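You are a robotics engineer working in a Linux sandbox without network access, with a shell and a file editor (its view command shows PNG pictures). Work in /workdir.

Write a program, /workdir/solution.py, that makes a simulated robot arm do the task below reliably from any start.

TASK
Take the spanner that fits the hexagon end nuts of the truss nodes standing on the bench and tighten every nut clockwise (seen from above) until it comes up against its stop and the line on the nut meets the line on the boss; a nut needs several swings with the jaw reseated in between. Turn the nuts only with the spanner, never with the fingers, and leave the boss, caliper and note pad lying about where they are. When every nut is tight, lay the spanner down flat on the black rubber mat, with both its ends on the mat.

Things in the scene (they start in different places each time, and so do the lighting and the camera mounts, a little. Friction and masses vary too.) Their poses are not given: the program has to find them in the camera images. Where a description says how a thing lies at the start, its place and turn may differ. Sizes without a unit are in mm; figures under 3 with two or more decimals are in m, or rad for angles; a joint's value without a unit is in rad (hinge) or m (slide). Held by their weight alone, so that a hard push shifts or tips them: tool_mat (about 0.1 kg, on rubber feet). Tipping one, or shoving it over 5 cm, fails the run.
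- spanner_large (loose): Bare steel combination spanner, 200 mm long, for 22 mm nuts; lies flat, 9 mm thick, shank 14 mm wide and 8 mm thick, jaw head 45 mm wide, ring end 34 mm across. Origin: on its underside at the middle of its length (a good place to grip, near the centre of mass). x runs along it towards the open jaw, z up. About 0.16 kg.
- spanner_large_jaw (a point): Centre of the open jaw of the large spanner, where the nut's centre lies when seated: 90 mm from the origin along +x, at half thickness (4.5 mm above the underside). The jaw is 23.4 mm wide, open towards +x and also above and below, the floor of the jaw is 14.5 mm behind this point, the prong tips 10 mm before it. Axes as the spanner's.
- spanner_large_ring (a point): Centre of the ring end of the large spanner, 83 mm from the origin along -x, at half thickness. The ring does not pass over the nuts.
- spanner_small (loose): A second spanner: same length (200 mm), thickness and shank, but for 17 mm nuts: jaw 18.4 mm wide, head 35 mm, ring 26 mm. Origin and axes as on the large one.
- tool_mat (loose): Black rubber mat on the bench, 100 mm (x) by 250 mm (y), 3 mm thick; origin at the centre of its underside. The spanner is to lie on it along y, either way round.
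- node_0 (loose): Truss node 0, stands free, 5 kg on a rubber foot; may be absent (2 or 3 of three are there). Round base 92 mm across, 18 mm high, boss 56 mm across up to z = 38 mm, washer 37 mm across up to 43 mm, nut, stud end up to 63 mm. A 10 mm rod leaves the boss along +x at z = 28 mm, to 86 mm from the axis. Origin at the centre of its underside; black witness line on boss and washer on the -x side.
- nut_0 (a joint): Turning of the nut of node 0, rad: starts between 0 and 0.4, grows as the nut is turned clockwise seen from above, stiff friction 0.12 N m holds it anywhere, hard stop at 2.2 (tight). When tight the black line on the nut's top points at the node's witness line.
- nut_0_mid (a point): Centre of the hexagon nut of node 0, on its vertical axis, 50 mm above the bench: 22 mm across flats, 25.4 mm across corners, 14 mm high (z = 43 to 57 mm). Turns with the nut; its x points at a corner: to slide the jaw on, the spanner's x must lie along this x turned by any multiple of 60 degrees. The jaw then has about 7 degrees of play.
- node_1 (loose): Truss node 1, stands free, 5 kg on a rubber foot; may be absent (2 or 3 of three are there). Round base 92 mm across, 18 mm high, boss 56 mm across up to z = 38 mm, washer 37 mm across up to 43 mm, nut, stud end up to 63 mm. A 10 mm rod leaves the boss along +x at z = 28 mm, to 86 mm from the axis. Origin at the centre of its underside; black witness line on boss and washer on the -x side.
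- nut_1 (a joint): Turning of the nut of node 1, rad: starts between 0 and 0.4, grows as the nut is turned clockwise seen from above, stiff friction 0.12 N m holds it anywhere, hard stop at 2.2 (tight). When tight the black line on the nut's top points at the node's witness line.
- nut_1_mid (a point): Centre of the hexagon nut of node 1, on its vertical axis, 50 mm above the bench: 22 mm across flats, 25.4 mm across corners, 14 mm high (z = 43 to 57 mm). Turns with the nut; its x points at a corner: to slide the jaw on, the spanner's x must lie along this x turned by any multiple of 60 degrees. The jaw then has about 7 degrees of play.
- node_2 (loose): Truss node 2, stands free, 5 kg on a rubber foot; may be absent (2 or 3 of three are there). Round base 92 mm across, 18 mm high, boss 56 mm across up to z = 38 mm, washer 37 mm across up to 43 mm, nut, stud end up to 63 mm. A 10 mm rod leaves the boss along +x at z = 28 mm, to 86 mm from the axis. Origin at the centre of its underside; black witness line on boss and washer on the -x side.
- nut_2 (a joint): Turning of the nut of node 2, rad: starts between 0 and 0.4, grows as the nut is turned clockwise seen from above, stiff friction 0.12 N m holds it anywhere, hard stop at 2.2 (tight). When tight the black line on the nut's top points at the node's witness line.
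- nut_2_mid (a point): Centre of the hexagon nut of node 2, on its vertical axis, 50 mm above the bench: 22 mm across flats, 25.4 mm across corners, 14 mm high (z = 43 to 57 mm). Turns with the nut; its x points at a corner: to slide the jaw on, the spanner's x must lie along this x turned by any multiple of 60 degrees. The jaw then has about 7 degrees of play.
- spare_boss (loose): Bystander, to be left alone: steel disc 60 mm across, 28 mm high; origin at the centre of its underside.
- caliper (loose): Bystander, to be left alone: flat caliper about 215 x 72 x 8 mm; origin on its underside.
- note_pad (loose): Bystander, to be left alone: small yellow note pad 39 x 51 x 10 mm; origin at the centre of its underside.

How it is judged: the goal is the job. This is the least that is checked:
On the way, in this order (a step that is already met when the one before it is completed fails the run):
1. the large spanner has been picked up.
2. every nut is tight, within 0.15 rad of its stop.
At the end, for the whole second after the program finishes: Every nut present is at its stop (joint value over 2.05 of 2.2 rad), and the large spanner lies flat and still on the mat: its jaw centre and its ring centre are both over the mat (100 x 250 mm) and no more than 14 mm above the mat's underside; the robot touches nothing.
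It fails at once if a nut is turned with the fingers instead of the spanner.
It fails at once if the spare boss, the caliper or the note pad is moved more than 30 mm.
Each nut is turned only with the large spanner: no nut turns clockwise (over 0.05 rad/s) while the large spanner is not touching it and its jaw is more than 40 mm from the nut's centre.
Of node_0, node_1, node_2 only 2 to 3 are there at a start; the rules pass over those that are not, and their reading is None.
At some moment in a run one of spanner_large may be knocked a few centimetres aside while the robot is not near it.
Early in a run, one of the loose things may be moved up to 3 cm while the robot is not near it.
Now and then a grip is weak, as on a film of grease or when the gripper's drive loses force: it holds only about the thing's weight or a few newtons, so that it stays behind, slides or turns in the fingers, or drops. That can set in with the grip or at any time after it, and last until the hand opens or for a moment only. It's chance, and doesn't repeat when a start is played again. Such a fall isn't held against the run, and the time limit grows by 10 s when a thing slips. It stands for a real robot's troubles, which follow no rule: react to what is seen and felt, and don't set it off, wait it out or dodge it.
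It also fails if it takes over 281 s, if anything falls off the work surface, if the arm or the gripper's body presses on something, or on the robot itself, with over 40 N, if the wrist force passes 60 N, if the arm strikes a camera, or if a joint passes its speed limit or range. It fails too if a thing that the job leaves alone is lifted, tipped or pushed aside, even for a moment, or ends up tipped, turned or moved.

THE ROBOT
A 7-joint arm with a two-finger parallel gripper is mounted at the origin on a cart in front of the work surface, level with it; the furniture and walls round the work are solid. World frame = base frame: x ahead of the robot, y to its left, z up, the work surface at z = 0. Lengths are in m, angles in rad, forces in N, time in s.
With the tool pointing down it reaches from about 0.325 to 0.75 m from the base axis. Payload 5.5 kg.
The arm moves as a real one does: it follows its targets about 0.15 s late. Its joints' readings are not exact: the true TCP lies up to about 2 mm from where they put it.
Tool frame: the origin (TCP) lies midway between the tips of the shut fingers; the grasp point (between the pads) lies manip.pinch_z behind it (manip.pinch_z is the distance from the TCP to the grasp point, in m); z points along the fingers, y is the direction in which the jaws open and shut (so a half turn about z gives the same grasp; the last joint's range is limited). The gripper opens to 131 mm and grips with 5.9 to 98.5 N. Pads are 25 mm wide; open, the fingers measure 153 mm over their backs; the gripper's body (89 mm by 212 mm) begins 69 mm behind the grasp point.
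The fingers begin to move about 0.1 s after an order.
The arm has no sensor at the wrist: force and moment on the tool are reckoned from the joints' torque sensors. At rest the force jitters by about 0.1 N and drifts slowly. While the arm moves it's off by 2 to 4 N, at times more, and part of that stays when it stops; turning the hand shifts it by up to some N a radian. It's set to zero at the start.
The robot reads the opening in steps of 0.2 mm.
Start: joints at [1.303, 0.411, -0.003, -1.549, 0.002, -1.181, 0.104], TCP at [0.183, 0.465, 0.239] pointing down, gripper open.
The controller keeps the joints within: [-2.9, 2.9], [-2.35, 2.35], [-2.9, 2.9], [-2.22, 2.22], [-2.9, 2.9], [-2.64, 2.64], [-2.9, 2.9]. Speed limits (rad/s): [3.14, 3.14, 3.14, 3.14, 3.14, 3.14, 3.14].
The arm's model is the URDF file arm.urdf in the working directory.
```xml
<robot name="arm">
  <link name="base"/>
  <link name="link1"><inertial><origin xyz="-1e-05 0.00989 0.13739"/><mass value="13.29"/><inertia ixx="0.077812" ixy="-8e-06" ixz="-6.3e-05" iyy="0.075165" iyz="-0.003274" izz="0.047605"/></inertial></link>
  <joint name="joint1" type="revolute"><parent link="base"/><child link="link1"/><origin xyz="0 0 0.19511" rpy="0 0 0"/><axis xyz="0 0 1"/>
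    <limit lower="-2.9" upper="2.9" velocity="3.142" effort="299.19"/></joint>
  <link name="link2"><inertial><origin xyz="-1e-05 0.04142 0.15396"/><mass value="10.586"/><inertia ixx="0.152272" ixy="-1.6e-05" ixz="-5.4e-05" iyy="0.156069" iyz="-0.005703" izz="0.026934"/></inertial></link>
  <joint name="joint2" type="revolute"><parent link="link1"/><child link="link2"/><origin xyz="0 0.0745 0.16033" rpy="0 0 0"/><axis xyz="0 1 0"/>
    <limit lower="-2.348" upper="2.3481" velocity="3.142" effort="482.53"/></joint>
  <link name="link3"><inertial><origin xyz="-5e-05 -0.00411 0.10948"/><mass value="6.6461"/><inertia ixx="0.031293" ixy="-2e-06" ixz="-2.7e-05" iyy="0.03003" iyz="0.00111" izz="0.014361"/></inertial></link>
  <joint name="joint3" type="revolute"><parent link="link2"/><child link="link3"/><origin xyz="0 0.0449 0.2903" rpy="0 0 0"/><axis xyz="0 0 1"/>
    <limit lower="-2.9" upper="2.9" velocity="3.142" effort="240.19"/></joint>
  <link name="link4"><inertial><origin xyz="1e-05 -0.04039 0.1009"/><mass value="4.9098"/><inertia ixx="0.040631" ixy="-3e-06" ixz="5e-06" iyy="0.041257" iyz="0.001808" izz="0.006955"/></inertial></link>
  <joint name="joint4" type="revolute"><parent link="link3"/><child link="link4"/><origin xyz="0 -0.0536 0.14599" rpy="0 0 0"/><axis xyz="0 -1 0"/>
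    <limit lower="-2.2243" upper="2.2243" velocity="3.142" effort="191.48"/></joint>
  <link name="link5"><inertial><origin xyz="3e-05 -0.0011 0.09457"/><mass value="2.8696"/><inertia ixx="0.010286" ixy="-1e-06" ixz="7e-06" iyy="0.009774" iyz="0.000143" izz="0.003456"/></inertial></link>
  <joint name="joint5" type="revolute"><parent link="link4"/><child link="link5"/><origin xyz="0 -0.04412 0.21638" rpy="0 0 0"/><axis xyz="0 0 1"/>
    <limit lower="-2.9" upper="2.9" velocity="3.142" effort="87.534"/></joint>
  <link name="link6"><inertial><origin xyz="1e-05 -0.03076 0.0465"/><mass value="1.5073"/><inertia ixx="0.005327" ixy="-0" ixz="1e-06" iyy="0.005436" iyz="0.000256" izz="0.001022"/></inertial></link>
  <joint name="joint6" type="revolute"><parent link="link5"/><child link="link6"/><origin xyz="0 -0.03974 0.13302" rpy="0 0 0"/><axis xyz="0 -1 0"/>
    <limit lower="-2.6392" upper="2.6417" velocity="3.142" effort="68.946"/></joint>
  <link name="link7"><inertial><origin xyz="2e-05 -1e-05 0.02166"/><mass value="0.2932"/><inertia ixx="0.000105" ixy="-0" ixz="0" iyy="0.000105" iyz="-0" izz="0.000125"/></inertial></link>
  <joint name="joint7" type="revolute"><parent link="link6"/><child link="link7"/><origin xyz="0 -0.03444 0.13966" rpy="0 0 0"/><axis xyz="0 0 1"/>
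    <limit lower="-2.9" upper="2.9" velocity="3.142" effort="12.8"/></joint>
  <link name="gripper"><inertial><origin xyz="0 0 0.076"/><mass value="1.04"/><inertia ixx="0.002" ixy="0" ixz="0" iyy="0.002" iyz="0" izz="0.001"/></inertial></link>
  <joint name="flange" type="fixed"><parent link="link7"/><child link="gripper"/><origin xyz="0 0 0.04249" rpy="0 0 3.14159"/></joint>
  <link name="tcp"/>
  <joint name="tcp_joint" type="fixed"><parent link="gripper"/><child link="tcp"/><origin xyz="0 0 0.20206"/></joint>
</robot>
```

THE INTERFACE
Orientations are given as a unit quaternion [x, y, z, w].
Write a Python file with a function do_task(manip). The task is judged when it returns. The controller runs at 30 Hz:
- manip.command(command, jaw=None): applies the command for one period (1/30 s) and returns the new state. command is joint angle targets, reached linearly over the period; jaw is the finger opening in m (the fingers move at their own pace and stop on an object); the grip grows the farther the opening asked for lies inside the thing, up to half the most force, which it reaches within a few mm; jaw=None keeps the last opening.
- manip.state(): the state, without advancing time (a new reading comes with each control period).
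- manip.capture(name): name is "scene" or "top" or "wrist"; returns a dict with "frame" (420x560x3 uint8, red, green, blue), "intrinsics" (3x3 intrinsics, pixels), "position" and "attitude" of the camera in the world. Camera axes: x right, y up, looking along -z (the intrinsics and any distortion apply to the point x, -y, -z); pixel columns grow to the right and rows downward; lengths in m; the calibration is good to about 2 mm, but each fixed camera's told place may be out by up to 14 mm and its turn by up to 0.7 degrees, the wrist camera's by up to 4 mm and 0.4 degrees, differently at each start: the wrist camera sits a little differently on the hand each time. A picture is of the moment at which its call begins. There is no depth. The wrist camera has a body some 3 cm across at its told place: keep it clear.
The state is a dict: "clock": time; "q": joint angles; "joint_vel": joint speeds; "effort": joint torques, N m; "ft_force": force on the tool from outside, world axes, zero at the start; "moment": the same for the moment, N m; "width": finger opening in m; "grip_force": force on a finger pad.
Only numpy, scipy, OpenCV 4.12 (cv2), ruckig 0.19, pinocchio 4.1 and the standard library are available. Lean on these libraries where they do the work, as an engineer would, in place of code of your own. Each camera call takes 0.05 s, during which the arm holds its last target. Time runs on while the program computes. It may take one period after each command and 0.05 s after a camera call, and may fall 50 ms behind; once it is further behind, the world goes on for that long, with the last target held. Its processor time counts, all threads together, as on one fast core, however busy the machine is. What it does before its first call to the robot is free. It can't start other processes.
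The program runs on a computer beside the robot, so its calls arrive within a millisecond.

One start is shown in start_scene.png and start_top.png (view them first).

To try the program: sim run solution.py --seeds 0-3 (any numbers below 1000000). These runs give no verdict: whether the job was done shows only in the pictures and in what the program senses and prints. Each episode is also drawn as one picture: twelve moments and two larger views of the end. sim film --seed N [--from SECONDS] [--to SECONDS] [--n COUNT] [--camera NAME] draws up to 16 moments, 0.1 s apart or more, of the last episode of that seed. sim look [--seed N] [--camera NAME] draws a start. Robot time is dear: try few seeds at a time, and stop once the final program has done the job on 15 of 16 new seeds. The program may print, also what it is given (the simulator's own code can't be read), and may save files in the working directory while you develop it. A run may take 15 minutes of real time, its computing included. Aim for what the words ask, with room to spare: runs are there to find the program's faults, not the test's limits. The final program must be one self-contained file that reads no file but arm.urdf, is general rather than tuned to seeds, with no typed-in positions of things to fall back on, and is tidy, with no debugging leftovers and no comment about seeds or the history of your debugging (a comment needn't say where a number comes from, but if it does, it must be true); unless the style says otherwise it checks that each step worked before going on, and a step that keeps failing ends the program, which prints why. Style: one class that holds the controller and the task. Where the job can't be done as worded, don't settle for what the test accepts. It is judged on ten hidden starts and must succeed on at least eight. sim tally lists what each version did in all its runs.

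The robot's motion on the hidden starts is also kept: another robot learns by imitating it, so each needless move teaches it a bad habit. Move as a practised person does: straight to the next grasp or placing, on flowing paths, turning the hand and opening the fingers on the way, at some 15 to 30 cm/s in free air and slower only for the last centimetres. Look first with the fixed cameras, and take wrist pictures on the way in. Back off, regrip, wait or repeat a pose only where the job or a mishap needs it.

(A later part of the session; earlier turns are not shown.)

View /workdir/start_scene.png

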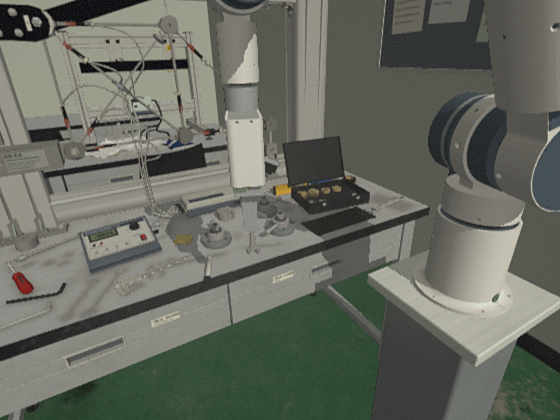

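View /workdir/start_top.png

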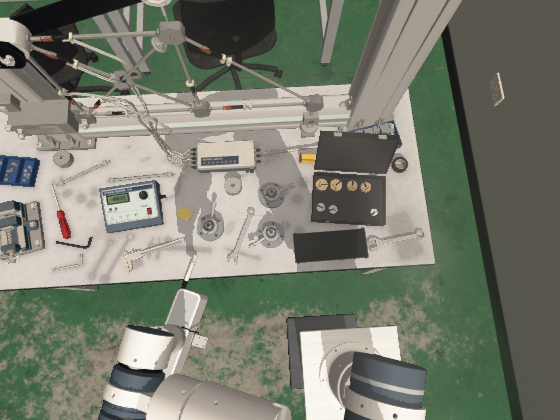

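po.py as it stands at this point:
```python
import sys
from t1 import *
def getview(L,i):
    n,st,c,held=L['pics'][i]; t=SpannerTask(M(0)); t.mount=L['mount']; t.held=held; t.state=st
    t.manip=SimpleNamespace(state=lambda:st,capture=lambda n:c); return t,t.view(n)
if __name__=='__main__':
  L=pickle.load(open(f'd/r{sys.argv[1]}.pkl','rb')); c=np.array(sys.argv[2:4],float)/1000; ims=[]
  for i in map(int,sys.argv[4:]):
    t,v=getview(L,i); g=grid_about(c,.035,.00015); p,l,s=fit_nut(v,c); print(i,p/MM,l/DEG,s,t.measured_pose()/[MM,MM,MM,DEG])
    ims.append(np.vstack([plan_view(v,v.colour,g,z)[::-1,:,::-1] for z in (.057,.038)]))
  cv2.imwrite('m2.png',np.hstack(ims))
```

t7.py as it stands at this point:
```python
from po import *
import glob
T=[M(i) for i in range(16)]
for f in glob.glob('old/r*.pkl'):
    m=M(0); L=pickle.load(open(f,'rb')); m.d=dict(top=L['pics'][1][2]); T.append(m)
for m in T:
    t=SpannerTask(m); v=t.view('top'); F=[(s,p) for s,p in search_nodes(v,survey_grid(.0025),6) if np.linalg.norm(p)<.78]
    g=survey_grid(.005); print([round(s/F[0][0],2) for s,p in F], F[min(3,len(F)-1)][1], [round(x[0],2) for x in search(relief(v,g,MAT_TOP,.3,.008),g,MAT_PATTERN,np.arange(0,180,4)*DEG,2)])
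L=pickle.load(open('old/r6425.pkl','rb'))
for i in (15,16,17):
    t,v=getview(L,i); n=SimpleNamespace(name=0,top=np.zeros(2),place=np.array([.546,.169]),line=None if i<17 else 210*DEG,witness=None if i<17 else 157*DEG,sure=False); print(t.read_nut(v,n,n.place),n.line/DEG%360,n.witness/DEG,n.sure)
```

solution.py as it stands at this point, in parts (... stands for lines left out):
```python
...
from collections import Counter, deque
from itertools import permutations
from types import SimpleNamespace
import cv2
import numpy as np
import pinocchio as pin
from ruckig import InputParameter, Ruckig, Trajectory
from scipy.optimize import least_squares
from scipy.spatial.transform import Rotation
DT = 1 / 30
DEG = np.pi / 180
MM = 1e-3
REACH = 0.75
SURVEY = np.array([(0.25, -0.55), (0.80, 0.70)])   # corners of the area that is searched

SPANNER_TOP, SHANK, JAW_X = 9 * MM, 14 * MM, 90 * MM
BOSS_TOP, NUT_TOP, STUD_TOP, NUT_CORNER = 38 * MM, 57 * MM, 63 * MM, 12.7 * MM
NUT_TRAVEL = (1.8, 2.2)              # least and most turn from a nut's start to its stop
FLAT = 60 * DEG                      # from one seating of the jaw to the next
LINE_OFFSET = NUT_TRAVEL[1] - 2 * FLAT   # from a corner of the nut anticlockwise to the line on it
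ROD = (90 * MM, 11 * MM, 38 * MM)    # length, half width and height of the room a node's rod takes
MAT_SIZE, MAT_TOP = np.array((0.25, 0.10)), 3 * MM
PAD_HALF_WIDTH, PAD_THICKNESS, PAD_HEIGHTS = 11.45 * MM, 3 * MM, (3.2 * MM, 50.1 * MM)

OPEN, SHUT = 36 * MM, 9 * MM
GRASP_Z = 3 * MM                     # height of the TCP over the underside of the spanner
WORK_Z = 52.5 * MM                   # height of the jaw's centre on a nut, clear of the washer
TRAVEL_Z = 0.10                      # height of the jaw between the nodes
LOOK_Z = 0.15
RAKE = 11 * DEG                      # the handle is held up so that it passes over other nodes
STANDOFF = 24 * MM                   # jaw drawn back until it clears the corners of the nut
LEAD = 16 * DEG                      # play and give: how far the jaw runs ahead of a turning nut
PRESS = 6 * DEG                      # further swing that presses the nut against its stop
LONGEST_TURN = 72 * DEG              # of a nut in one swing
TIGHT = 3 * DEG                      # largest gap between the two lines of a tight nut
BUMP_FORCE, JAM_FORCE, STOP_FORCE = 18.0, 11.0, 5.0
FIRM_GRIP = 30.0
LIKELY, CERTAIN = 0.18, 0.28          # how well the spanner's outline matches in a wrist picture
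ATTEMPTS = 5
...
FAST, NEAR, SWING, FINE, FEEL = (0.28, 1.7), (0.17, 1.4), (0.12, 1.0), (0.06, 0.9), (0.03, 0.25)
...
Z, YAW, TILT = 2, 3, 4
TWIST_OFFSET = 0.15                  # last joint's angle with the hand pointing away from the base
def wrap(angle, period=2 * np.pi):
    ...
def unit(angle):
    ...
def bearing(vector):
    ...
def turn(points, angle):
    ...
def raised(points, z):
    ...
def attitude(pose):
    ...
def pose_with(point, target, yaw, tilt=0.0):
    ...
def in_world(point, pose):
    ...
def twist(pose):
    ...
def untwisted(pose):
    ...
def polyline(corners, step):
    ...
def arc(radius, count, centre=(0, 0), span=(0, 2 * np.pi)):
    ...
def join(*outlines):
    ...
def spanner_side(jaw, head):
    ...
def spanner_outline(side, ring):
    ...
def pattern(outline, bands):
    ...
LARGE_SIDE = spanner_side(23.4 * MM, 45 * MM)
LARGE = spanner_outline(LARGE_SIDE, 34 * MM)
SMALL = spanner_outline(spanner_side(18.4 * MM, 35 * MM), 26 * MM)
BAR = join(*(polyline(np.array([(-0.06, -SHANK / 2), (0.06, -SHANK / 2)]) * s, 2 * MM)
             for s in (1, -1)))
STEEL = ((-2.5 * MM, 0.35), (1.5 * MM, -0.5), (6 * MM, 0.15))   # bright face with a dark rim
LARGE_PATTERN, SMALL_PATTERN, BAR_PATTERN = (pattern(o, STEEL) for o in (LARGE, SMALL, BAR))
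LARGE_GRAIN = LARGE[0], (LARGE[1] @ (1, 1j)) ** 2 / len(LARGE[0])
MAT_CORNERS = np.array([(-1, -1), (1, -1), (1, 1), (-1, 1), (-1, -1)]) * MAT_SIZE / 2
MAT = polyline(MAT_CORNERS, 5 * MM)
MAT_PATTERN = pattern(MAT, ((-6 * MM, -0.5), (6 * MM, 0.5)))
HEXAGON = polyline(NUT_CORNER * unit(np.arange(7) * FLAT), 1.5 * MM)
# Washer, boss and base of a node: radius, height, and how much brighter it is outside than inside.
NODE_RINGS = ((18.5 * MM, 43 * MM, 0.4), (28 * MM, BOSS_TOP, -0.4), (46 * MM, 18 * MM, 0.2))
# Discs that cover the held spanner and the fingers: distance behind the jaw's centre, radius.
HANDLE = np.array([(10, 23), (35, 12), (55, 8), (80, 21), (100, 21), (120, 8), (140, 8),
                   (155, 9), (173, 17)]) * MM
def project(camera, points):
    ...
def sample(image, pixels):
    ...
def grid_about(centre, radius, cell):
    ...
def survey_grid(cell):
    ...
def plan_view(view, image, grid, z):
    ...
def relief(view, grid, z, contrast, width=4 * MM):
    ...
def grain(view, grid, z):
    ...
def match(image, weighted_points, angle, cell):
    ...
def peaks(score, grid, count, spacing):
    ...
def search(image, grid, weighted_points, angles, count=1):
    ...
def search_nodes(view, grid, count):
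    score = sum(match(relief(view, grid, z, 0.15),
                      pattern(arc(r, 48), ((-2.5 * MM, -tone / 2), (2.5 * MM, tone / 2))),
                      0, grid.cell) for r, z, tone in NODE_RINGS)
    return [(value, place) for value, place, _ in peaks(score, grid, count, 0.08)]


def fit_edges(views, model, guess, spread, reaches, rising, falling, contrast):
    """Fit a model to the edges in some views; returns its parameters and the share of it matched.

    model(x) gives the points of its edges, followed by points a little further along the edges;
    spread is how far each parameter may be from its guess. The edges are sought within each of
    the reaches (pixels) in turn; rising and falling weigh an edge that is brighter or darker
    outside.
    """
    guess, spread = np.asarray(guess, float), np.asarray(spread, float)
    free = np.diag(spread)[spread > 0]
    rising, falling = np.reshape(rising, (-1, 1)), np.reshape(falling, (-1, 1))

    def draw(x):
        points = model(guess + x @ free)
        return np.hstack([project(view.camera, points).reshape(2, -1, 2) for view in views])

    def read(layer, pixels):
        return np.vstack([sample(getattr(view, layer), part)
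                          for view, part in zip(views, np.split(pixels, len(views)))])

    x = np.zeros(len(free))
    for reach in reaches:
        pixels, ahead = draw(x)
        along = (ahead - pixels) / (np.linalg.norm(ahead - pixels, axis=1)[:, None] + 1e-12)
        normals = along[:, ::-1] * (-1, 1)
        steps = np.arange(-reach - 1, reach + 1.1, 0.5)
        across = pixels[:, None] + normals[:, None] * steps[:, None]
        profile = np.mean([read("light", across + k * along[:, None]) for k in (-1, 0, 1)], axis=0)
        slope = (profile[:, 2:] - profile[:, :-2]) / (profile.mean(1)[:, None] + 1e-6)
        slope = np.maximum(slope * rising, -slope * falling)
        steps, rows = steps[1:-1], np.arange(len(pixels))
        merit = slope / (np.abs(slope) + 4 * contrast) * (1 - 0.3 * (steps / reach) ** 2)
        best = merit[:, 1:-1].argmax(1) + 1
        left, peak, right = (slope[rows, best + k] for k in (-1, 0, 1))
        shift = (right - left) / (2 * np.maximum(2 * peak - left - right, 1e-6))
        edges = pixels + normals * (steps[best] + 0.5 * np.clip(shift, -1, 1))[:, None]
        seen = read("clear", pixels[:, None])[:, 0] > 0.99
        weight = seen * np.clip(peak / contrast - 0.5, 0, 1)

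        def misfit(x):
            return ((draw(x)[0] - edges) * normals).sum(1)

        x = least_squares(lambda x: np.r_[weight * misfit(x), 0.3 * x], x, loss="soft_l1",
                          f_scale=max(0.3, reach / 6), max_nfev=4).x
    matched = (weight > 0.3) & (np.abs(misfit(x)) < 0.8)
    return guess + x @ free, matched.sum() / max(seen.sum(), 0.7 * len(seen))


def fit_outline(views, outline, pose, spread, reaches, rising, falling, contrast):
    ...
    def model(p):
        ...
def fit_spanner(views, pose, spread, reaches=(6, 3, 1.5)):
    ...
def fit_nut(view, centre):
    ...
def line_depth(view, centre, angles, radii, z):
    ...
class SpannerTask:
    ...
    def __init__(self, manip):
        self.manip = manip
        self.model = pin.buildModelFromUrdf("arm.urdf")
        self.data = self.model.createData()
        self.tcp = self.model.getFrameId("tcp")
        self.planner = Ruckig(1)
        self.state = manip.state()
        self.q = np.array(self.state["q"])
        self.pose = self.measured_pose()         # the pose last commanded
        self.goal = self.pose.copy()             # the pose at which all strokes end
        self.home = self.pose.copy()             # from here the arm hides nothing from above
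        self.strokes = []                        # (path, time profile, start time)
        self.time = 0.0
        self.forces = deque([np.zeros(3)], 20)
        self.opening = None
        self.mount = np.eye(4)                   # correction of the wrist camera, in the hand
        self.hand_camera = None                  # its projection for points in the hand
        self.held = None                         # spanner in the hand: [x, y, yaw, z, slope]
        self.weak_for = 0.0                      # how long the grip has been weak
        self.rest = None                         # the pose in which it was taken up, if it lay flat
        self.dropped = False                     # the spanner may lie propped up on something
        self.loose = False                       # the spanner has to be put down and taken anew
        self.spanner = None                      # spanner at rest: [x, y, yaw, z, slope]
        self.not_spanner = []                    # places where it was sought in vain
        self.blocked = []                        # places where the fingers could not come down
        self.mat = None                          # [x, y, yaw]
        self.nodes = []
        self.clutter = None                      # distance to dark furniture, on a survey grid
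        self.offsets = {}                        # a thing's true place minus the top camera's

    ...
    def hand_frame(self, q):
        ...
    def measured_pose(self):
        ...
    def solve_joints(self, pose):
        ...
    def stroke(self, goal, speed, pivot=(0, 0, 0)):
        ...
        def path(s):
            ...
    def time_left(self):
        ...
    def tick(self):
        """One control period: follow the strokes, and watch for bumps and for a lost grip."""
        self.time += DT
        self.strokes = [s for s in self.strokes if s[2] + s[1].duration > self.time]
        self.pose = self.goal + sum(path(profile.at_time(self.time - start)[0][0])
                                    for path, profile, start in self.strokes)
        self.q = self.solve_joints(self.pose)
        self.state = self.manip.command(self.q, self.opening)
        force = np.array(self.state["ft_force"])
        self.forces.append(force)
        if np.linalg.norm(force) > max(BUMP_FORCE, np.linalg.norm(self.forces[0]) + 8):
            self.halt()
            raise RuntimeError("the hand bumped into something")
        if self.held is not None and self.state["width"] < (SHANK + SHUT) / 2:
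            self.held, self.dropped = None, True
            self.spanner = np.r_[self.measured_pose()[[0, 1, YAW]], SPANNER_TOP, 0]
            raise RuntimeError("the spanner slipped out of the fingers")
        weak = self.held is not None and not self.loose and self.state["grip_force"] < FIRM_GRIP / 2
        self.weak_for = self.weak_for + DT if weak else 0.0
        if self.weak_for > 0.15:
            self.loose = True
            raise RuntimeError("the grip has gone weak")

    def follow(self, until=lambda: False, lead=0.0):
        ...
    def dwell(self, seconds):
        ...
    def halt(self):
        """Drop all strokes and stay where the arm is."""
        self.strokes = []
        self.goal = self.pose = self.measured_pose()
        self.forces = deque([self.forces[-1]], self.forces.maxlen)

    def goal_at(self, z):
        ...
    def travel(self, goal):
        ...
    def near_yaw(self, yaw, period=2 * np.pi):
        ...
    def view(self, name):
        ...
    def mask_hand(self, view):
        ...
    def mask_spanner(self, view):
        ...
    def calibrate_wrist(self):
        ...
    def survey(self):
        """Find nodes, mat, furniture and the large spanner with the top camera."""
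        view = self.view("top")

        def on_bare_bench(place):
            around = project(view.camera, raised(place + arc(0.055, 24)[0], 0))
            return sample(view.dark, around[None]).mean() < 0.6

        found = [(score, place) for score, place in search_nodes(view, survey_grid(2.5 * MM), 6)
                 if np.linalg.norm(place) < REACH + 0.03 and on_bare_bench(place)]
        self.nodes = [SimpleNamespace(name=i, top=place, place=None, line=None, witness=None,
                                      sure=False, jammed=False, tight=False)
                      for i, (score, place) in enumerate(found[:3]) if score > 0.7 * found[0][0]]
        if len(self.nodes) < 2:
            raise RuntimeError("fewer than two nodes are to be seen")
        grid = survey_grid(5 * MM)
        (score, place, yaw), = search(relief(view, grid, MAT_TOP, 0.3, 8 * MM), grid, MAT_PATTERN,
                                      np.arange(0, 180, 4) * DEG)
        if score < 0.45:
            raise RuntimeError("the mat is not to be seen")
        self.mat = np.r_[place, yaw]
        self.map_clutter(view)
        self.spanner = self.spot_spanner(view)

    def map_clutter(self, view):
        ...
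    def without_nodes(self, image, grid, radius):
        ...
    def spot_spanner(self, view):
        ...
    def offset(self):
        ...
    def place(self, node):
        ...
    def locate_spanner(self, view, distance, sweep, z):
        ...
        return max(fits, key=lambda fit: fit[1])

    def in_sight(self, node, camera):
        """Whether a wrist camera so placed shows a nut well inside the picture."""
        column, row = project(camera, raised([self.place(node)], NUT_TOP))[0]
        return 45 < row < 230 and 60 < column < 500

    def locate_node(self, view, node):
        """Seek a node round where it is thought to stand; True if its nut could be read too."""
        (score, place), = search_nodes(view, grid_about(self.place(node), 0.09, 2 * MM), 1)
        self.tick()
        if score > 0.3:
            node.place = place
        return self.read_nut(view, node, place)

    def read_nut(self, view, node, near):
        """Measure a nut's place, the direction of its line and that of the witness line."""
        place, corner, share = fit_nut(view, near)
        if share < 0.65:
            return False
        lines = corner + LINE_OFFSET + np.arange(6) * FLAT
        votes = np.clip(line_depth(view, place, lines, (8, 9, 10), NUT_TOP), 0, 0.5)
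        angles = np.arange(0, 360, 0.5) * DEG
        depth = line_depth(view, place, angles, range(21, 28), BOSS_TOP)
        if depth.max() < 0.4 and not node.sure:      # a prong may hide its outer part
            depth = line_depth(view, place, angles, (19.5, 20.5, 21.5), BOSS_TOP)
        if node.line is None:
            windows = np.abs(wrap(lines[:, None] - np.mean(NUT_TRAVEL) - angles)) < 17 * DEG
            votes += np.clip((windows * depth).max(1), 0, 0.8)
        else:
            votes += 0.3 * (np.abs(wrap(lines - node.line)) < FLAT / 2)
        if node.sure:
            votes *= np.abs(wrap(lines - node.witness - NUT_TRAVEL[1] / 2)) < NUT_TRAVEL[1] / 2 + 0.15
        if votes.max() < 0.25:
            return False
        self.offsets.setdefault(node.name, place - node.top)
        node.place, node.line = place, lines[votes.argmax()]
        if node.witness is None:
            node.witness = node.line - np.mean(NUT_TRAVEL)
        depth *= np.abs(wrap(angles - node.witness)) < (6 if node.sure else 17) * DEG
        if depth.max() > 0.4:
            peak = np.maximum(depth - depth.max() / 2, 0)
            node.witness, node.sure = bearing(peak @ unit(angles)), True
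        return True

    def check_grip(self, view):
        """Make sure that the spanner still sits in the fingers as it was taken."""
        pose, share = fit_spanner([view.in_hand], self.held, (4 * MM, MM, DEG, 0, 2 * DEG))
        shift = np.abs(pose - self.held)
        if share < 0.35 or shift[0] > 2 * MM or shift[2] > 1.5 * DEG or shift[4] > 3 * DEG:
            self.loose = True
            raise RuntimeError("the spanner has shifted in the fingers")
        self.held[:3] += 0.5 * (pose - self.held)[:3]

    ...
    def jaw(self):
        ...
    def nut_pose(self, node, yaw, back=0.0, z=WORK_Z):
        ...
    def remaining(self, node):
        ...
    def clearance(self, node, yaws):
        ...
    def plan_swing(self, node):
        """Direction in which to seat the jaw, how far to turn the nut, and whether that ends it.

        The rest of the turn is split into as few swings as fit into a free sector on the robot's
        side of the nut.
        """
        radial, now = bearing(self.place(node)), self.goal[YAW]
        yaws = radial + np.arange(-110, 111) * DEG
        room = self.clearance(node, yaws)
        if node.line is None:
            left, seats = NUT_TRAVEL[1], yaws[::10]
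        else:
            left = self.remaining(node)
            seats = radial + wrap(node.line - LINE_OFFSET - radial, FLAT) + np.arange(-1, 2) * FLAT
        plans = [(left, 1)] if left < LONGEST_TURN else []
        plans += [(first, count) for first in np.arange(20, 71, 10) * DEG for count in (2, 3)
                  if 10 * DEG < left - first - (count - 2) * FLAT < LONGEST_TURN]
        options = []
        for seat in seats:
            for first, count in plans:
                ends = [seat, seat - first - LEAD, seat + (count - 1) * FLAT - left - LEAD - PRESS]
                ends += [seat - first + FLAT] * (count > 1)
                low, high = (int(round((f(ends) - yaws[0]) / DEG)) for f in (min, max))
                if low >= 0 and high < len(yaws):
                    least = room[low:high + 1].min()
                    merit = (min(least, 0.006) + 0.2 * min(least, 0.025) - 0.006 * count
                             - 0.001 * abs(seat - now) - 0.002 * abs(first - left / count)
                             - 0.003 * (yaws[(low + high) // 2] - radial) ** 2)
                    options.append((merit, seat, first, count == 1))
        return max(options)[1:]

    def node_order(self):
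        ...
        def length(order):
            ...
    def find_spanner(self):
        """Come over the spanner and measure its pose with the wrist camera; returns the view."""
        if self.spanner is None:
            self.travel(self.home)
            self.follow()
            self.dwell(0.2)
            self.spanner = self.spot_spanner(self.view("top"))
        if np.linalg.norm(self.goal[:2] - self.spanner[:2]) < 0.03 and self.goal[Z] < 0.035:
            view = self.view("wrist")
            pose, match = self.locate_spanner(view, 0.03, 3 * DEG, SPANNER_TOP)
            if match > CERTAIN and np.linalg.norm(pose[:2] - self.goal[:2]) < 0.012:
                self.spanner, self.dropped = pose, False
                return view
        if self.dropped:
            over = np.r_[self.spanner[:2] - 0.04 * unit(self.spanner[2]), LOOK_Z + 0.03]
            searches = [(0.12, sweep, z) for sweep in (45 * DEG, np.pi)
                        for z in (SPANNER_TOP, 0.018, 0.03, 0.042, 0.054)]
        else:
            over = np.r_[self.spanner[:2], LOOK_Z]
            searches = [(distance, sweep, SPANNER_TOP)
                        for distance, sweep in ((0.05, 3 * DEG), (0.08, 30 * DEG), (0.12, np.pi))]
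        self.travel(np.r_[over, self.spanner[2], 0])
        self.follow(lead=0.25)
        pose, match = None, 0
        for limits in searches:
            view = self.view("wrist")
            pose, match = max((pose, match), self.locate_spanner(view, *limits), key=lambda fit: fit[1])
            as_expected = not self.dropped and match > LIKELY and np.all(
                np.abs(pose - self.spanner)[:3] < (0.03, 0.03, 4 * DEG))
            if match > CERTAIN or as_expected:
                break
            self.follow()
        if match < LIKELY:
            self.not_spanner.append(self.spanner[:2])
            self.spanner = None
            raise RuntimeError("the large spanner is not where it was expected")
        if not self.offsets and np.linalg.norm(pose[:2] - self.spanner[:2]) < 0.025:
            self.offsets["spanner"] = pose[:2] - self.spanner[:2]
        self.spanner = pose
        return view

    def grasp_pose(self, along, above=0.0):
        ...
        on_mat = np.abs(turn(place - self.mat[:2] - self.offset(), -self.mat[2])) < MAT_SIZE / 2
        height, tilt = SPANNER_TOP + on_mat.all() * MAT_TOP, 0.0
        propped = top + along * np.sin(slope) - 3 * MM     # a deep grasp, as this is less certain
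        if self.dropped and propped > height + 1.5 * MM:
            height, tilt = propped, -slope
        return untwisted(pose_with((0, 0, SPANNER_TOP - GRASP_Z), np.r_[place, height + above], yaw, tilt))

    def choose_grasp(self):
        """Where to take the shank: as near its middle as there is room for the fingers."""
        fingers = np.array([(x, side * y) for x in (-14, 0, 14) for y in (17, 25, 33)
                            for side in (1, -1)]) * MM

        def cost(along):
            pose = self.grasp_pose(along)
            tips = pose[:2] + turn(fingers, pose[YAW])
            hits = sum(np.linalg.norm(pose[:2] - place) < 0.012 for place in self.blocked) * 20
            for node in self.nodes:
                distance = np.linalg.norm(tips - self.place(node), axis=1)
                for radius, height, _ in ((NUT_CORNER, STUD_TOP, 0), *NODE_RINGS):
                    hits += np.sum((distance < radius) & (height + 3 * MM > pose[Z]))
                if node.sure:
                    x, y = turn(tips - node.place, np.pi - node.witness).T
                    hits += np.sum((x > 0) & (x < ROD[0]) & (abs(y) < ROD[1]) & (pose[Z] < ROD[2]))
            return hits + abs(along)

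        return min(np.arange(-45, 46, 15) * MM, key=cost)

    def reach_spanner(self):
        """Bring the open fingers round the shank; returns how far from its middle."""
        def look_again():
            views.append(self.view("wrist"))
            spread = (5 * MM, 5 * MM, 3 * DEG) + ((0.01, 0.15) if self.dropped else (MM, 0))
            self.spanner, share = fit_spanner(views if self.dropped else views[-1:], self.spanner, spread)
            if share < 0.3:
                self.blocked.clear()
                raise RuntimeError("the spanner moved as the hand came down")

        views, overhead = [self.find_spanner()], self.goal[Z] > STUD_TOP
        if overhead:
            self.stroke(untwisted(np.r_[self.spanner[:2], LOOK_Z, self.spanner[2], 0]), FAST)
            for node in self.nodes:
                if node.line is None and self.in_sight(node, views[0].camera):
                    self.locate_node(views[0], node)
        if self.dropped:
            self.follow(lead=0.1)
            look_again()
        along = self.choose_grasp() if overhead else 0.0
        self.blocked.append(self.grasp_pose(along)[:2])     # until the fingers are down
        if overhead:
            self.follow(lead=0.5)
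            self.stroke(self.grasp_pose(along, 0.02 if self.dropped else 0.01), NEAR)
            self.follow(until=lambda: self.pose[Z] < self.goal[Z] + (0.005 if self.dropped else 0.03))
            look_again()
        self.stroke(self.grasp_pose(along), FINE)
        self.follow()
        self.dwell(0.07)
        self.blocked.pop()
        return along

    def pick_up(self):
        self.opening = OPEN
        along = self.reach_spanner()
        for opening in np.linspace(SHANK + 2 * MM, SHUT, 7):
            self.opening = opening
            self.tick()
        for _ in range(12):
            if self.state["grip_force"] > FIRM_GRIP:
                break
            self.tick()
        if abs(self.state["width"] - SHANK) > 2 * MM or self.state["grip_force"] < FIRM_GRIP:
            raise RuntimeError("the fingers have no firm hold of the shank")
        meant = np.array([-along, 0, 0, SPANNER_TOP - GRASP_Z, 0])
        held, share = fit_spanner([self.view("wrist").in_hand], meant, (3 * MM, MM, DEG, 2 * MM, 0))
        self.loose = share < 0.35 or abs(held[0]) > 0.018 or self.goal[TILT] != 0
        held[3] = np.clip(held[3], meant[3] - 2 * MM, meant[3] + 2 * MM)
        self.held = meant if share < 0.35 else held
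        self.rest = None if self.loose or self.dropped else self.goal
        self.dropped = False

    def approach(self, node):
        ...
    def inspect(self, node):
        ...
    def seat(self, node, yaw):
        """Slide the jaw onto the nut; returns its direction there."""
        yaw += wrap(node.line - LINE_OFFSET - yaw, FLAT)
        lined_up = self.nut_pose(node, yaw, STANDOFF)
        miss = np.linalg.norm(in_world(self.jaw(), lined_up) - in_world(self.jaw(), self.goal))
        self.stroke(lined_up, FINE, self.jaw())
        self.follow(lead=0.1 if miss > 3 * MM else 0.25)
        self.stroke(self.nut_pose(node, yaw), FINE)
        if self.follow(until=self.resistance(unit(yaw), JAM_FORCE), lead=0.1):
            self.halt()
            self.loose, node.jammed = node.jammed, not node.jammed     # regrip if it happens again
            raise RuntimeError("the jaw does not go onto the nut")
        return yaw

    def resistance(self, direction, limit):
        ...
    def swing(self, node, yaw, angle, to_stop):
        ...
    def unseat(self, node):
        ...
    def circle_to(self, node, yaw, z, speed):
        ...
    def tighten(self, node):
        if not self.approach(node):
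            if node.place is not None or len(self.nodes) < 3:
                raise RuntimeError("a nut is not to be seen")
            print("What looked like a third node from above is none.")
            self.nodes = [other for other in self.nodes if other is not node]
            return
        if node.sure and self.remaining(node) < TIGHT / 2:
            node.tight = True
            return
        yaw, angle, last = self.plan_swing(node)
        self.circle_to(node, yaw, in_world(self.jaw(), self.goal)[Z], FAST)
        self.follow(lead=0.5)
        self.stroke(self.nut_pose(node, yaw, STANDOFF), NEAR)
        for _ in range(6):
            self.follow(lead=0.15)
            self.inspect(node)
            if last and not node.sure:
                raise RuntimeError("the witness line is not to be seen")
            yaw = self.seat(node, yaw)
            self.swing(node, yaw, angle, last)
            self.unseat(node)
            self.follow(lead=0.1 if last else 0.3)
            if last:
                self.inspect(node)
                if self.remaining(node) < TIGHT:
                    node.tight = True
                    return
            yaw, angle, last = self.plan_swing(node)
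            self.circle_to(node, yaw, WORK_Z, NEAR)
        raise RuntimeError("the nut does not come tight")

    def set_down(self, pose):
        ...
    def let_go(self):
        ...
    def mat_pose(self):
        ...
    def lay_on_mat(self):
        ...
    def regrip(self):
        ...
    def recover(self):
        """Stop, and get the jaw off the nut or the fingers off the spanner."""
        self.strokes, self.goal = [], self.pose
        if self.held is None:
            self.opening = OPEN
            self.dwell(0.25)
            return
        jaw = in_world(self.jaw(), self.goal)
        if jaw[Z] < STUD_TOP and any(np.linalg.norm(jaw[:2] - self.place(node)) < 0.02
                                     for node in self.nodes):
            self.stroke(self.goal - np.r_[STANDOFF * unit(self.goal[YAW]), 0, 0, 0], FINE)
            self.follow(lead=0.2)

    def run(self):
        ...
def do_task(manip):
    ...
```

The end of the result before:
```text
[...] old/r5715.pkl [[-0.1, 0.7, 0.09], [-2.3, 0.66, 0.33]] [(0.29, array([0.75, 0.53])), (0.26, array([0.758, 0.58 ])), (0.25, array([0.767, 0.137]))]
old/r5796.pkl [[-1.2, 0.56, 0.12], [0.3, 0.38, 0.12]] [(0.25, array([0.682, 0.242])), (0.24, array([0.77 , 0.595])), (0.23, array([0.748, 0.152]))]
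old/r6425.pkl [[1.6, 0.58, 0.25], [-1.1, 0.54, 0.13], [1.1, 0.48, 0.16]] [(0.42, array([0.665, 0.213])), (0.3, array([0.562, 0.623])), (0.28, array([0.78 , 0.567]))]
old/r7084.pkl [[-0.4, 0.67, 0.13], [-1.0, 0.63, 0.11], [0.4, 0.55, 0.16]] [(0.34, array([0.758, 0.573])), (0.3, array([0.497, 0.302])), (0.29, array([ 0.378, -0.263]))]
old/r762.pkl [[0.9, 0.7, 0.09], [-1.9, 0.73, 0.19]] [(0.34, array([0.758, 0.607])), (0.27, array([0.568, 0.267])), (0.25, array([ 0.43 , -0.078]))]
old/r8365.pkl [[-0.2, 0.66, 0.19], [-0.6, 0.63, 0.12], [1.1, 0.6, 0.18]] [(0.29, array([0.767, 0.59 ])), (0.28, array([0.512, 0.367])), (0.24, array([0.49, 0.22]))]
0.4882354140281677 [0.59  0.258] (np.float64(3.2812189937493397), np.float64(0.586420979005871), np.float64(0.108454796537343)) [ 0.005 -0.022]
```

```bash
cd /workdir; python - <<'E'
s=open('solution.py').read()
def between(a,b,new):
    global s
    i=s.index(a); j=s.index(b,i); s=s[:i]+new+s[j:]
def rep(a,b):
    global s
    assert a in s,a
    s=s.replace(a,b)
rep("LARGE_GRAIN = LARGE[0], (LARGE[1] @ (1, 1j)) ** 2 / len(LARGE[0])\n","""LARGE_GRAIN, SPARE_GRAIN = ((points, (tangents @ (1, 1j)) ** 2 / len(points))
                            for points, tangents in (LARGE, arc(SPARE_BOSS[0], 60)))
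ROD_PATTERN = pattern(polyline(np.array([(30, -5), (86, -5), (86, 5), (30, 5)]) * MM, 2 * MM),
                      ((-4 * MM, 0.5), (1.5 * MM, -0.5)))
""")
rep("MAT_SIZE, MAT_TOP =","SPARE_BOSS = (30 * MM, 28 * MM)      # radius, height\nMAT_SIZE, MAT_TOP =")
rep("ROD = (90 * MM, 11 * MM, 38 * MM)    #","ROD = (92 * MM, 12 * MM, 38 * MM)    #")
rep("OPEN, SHUT = 36 * MM, 9 * MM","OPEN, SHUT = 27 * MM, 9 * MM")
rep("def fit_edges(",'''def search_rod(view, place):
    """How well a node's rod is seen, and the direction in which it points."""
    grid, angles = grid_about(place, 0.1, 1.5 * MM), np.arange(0, 360, 2) * DEG
    cells = (np.array([turn(ROD_PATTERN[0], a) for a in angles]) + place - grid.origin) / grid.cell
    scores = sample(relief(view, grid, 0.03, 0.1), cells) @ ROD_PATTERN[1]
    return scores.max(), angles[scores.argmax()]


def fit_edges(''')
between("        self.nodes = [SimpleNamespace","        if len(self.nodes) < 2",'''        for score, place in found[:3]:
            if score > 0.7 * found[0][0]:
                # top: place as told by the top camera; place: as measured from the wrist;
                # line, witness: directions of the two black lines, at first guessed from the rod;
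                # read, sure: whether the one and the other have been seen since.
                witness = search_rod(view, place)[1] + np.pi
                self.nodes.append(SimpleNamespace(
                    name=len(self.nodes), top=place, place=None, line=witness + np.mean(NUT_TRAVEL),
                    witness=witness, read=False, sure=False, jammed=False, tight=False))
''')
between("    def locate_node(","    def check_grip",'''    def locate_node(self, view, node):
        """Seek a node round where it is thought to stand; True if its nut could be read too."""
        (score, place), = search_nodes(view, grid_about(self.place(node), 0.09, 2 * MM), 1)
        if score > 0.3:
            node.place = place
            score, direction = search_rod(view, place)
            if score > 0.4 and not node.sure:
                node.witness = direction + np.pi
                node.line = node.line if node.read else node.witness + np.mean(NUT_TRAVEL)
        self.tick()
        return self.read_nut(view, node, place)

    def read_nut(self, view, node, near):
        """Measure a nut's place, the direction of its line and that of the witness line."""
        place, corner, share = fit_nut(view, near)
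        if share < 0.65:
            return False
        lines = corner + LINE_OFFSET + np.arange(6) * FLAT
        votes = np.clip(line_depth(view, place, lines, (8, 9, 10), NUT_TOP), 0, 0.5)
        votes += 0.3 * (np.abs(wrap(lines - node.line)) < FLAT / 2)
        votes *= np.abs(wrap(lines - node.witness - NUT_TRAVEL[1] / 2)) < NUT_TRAVEL[1] / 2 + 0.15
        if votes.max() < 0.25:
            return False
        self.offsets.setdefault(node.name, place - node.top)
        node.place, node.line, node.read = place, lines[votes.argmax()], True
        angles = node.witness + np.arange(-8, 8.1, 0.5) * DEG
        depth = line_depth(view, place, angles, range(21, 28), BOSS_TOP)
        if depth.max() > 0.4:
            node.witness = np.average(angles, weights=np.maximum(depth - depth.max() / 2, 0))
            node.sure = True
        return True

''')
between("        if node.line is None:\n            left, seats","        plans = [(left","""        left = self.remaining(node)
        seats = radial + wrap(node.line - LINE_OFFSET - radial, FLAT) + np.arange(-1, 2) * FLAT
""")
rep('''            if last and not node.sure:
                raise RuntimeError("the witness line is not to be seen")
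''','')
rep("if node.sure and self.remaining(node) < TIGHT / 2","if self.remaining(node) < TIGHT / 2")
between("    def choose_grasp","    def reach_spanner",'''    def choose_grasp(self, view):
        """Where to take the shank: as near its middle as there is room for the fingers."""
        fingers = np.array([(x, side * (OPEN / 2 + y)) for x in (-0.014, 0, 0.014)
                            for y in (0, 0.007, 0.014) for side in (1, -1)])
        discs = [(self.place(node), radius, height) for node in self.nodes
                 for radius, height, _ in ((NUT_CORNER, STUD_TOP, 0), *NODE_RINGS)]
        grid = grid_about(self.spanner[:2], 0.11, 2 * MM)
        discs += [(place, *SPARE_BOSS) for score, place, _ in
                  search(grain(view, grid, SPARE_BOSS[1]), grid, SPARE_GRAIN, [0], 2) if score > 0.45]

        def cost(along):
            pose = self.grasp_pose(along)
            tips = pose[:2] + turn(fingers, pose[YAW])
            hits = 20 * sum(np.linalg.norm(pose[:2] - place) < 0.02 for place in self.blocked)
            hits += sum(np.sum(np.linalg.norm(tips - place, axis=1) < radius + 2 * MM)
                        for place, radius, height in discs if pose[Z] < height + 3 * MM)
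            for node in self.nodes:
                x, y = turn(tips - self.place(node), np.pi - node.witness).T
                hits += np.sum((x > 0) & (x < ROD[0]) & (abs(y) < ROD[1]) & (pose[Z] < ROD[2]))
            return hits + abs(along) + 0.5 * (along < LEAST_ALONG)

        return min(np.arange(-50, 41, 5) * MM, key=cost)

''')
rep("GRASP_Z = 3 * MM ","LEAST_ALONG = -12 * MM               # a grasp further back puts the nut out of the wrist picture\nGRASP_Z = 3 * MM ")
rep("share < 0.35 or abs(held[0]) > 0.018 or","share < 0.35 or along < LEAST_ALONG or")
rep("""                if node.line is None and self.in_sight(node, views[0].camera):
""","""                if not node.read and np.linalg.norm(self.place(node) - self.spanner[:2]) < 0.18:
""")
rep("self.choose_grasp() if","self.choose_grasp(views[-1]) if")
between("        if overhead:\n            self.follow(lead=0.5)","        self.follow()\n        self.dwell(0.07)",'''        wary = self.dropped or len(self.blocked) > 1
        if overhead:
            hover = self.grasp_pose(along, 0.035 if wary else 0.01)
            self.stroke(np.r_[hover[:2], self.goal[Z], hover[YAW:]], NEAR)
            self.follow(lead=0.5)
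            self.stroke(hover, NEAR)
            self.follow(lead=0.2 if wary else 0.4)
            look_again()
        self.stroke(self.grasp_pose(along), FEEL if wary else FINE)
''')
rep("< 0.03 and self.goal[Z] < 0.035:","< 0.03 and self.goal[Z] < 0.02:")
rep("""            self.halt()
            raise RuntimeError("the hand bumped""","""            self.halt()
            self.goal[:3] += 0.012 * force / np.linalg.norm(force)     # give way at once
            raise RuntimeError("the hand bumped""")
rep("""        self.strokes = []
        self.goal = self.pose = self.measured_pose()
        self.forces = deque([self.forces[-1]], self.forces.maxlen)
""","""        self.strokes = []
        self.goal = self.pose = self.measured_pose()
""")
rep("""        if np.linalg.norm(force) > max(BUMP_FORCE, np.linalg.norm(self.forces[0]) + 8):""","""        if self.strokes and np.linalg.norm(force) > max(BUMP_FORCE, np.linalg.norm(self.forces[0]) + 8):""")
rep("""        self.strokes, self.goal = [], self.pose
        if self.held is None:
            self.opening = OPEN
            self.dwell(0.25)
            return
""","""        self.strokes, self.goal = [], self.pose
        if self.held is None:
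            self.opening = OPEN
        self.dwell(0.25)
        if self.held is None:
            return
""")
rep("""        for opening in np.linspace(SHANK + 2 * MM, SHUT, 7):
            self.opening = opening
            self.tick()
""","""        riding_up = self.resistance((0, 0, -1), BUMP_FORCE)
        for opening in np.linspace(SHANK + 2 * MM, SHUT, 7):
            self.opening = opening
            self.tick()
            if riding_up():
                raise RuntimeError("the fingers ride up on the shank")
""")
open('solution.py','w').write(s)
E
cat > t9.py <<'E'
from po import *
import glob,re
for f in sorted(glob.glob('old/r*.pkl')):
    L=pickle.load(open(f,'rb')); txt=open(f[:-3]+'txt').read(); t,v=getview(L,2); m=M(0); m.d=dict(top=L['pics'][1][2]); t.manip=m; t.held=None; t.survey(); t.tick=lambda:0
    p,mt=t.locate_spanner(v,.05,3*DEG,SPANNER_TOP); t.offsets['spanner']=p[:2]-t.spanner[:2]; t.spanner=p
    for n in t.nodes:
        if np.linalg.norm(t.place(n)-p[:2])<.18: t.locate_node(v,n)
    t0=time.time(); a=t.choose_grasp(v); t0=time.time()-t0
    g=grid_about(p[:2],.3,.002); print(f,round(mt,2),'along',a,round(t0,3),[(round(s,2),pl,round(min(np.linalg.norm(pl-t.place(n)) for n in t.nodes),2)) for s,pl,_ in search(grain(v,g,.028),g,SPARE_GRAIN,[0],3)])
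E
python t9.py
```

```text
old/r1039.pkl 0.31 along 0.0 0.01 [(0.35, array([ 0.63, -0.01]), np.float64(0.24)), (0.28, array([ 0.64 , -0.148]), np.float64(0.37)), (0.26, array([ 0.508, -0.122]), np.float64(0.33))]
old/r2219.pkl 0.32 along 0.0 0.008 [(0.54, array([0.635, 0.363]), np.float64(0.01)), (0.53, array([0.711, 0.211]), np.float64(0.17)), (0.24, array([0.423, 0.139]), np.float64(0.3))]
old/r3442.pkl 0.54 along 0.0 0.008 [(0.25, array([ 0.492, -0.286]), np.float64(0.56)), (0.25, array([ 0.376, -0.24 ]), np.float64(0.52)), (0.25, array([ 0.264, -0.036]), np.float64(0.37))]
old/r3890.pkl 0.43 along 0.0 0.007 [(0.6, array([0.498, 0.319]), np.float64(0.0)), (0.28, array([0.316, 0.405]), np.float64(0.2)), (0.26, array([0.264, 0.347]), np.float64(0.24))]
old/r4138.pkl 0.53 along 0.035 0.008 [(0.63, array([0.487, 0.393]), np.float64(0.0)), (0.49, array([0.599, 0.255]), np.float64(0.01)), (0.32, array([0.321, 0.233]), np.float64(0.23))]
old/r4610.pkl 0.53 along 0.0 0.01 [(0.59, array([0.621, 0.361]), np.float64(0.01)), (0.4, array([0.535, 0.459]), np.float64(0.01)), (0.32, array([0.321, 0.405]), np.float64(0.23))]
old/r5078.pkl 0.45 along 0.0 0.011 [(0.39, array([ 0.68 , -0.235]), np.float64(0.44)), (0.3, array([ 0.508, -0.129]), np.float64(0.33)), (0.29, array([ 0.622, -0.047]), np.float64(0.25))]
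old/r540.pkl 0.34 along 0.01 0.01 [(0.56, array([0.532, 0.18 ]), np.float64(0.01)), (0.54, array([0.436, 0.264]), np.float64(0.01)), (0.52, array([0.52 , 0.494]), np.float64(0.0))]
old/r5715.pkl 0.46 along 0.0 0.008 [(0.75, array([0.612, 0.29 ]), np.float64(0.13)), (0.66, array([0.67 , 0.162]), np.float64(0.01)), (0.29, array([0.598, 0.126]), np.float64(0.07))]
old/r5796.pkl 0.22 along 0.0 0.008 [(0.48, array([0.584, 0.373]), np.float64(0.01)), (0.32, array([0.676, 0.245]), np.float64(0.12)), (0.29, array([0.542, 0.237]), np.float64(0.03))]
old/r6425.pkl 0.46 along 0.0 0.009 [(0.62, array([0.549, 0.171]), np.float64(0.0)), (0.55, array([0.655, 0.229]), np.float64(0.11)), (0.52, array([0.571, 0.301]), np.float64(0.01))]
old/r7084.pkl 0.47 along 0.0 0.01 [(0.37, array([ 0.486, -0.283]), np.float64(0.45)), (0.24, array([ 0.39 , -0.201]), np.float64(0.4)), (0.23, array([ 0.266, -0.187]), np.float64(0.46))]
old/r762.pkl 0.38 along 0.0 0.008 [(0.5, array([ 0.683, -0.228]), np.float64(0.48)), (0.33, array([ 0.631, -0.01 ]), np.float64(0.25)), (0.29, array([ 0.509, -0.132]), np.float64(0.39))]
old/r8365.pkl 0.5 along 0.0 0.009 [(0.6, array([0.604, 0.407]), np.float64(0.01)), (0.42, array([0.524, 0.275]), np.float64(0.01)), (0.33, array([0.376, 0.471]), np.float64(0.23))]
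```

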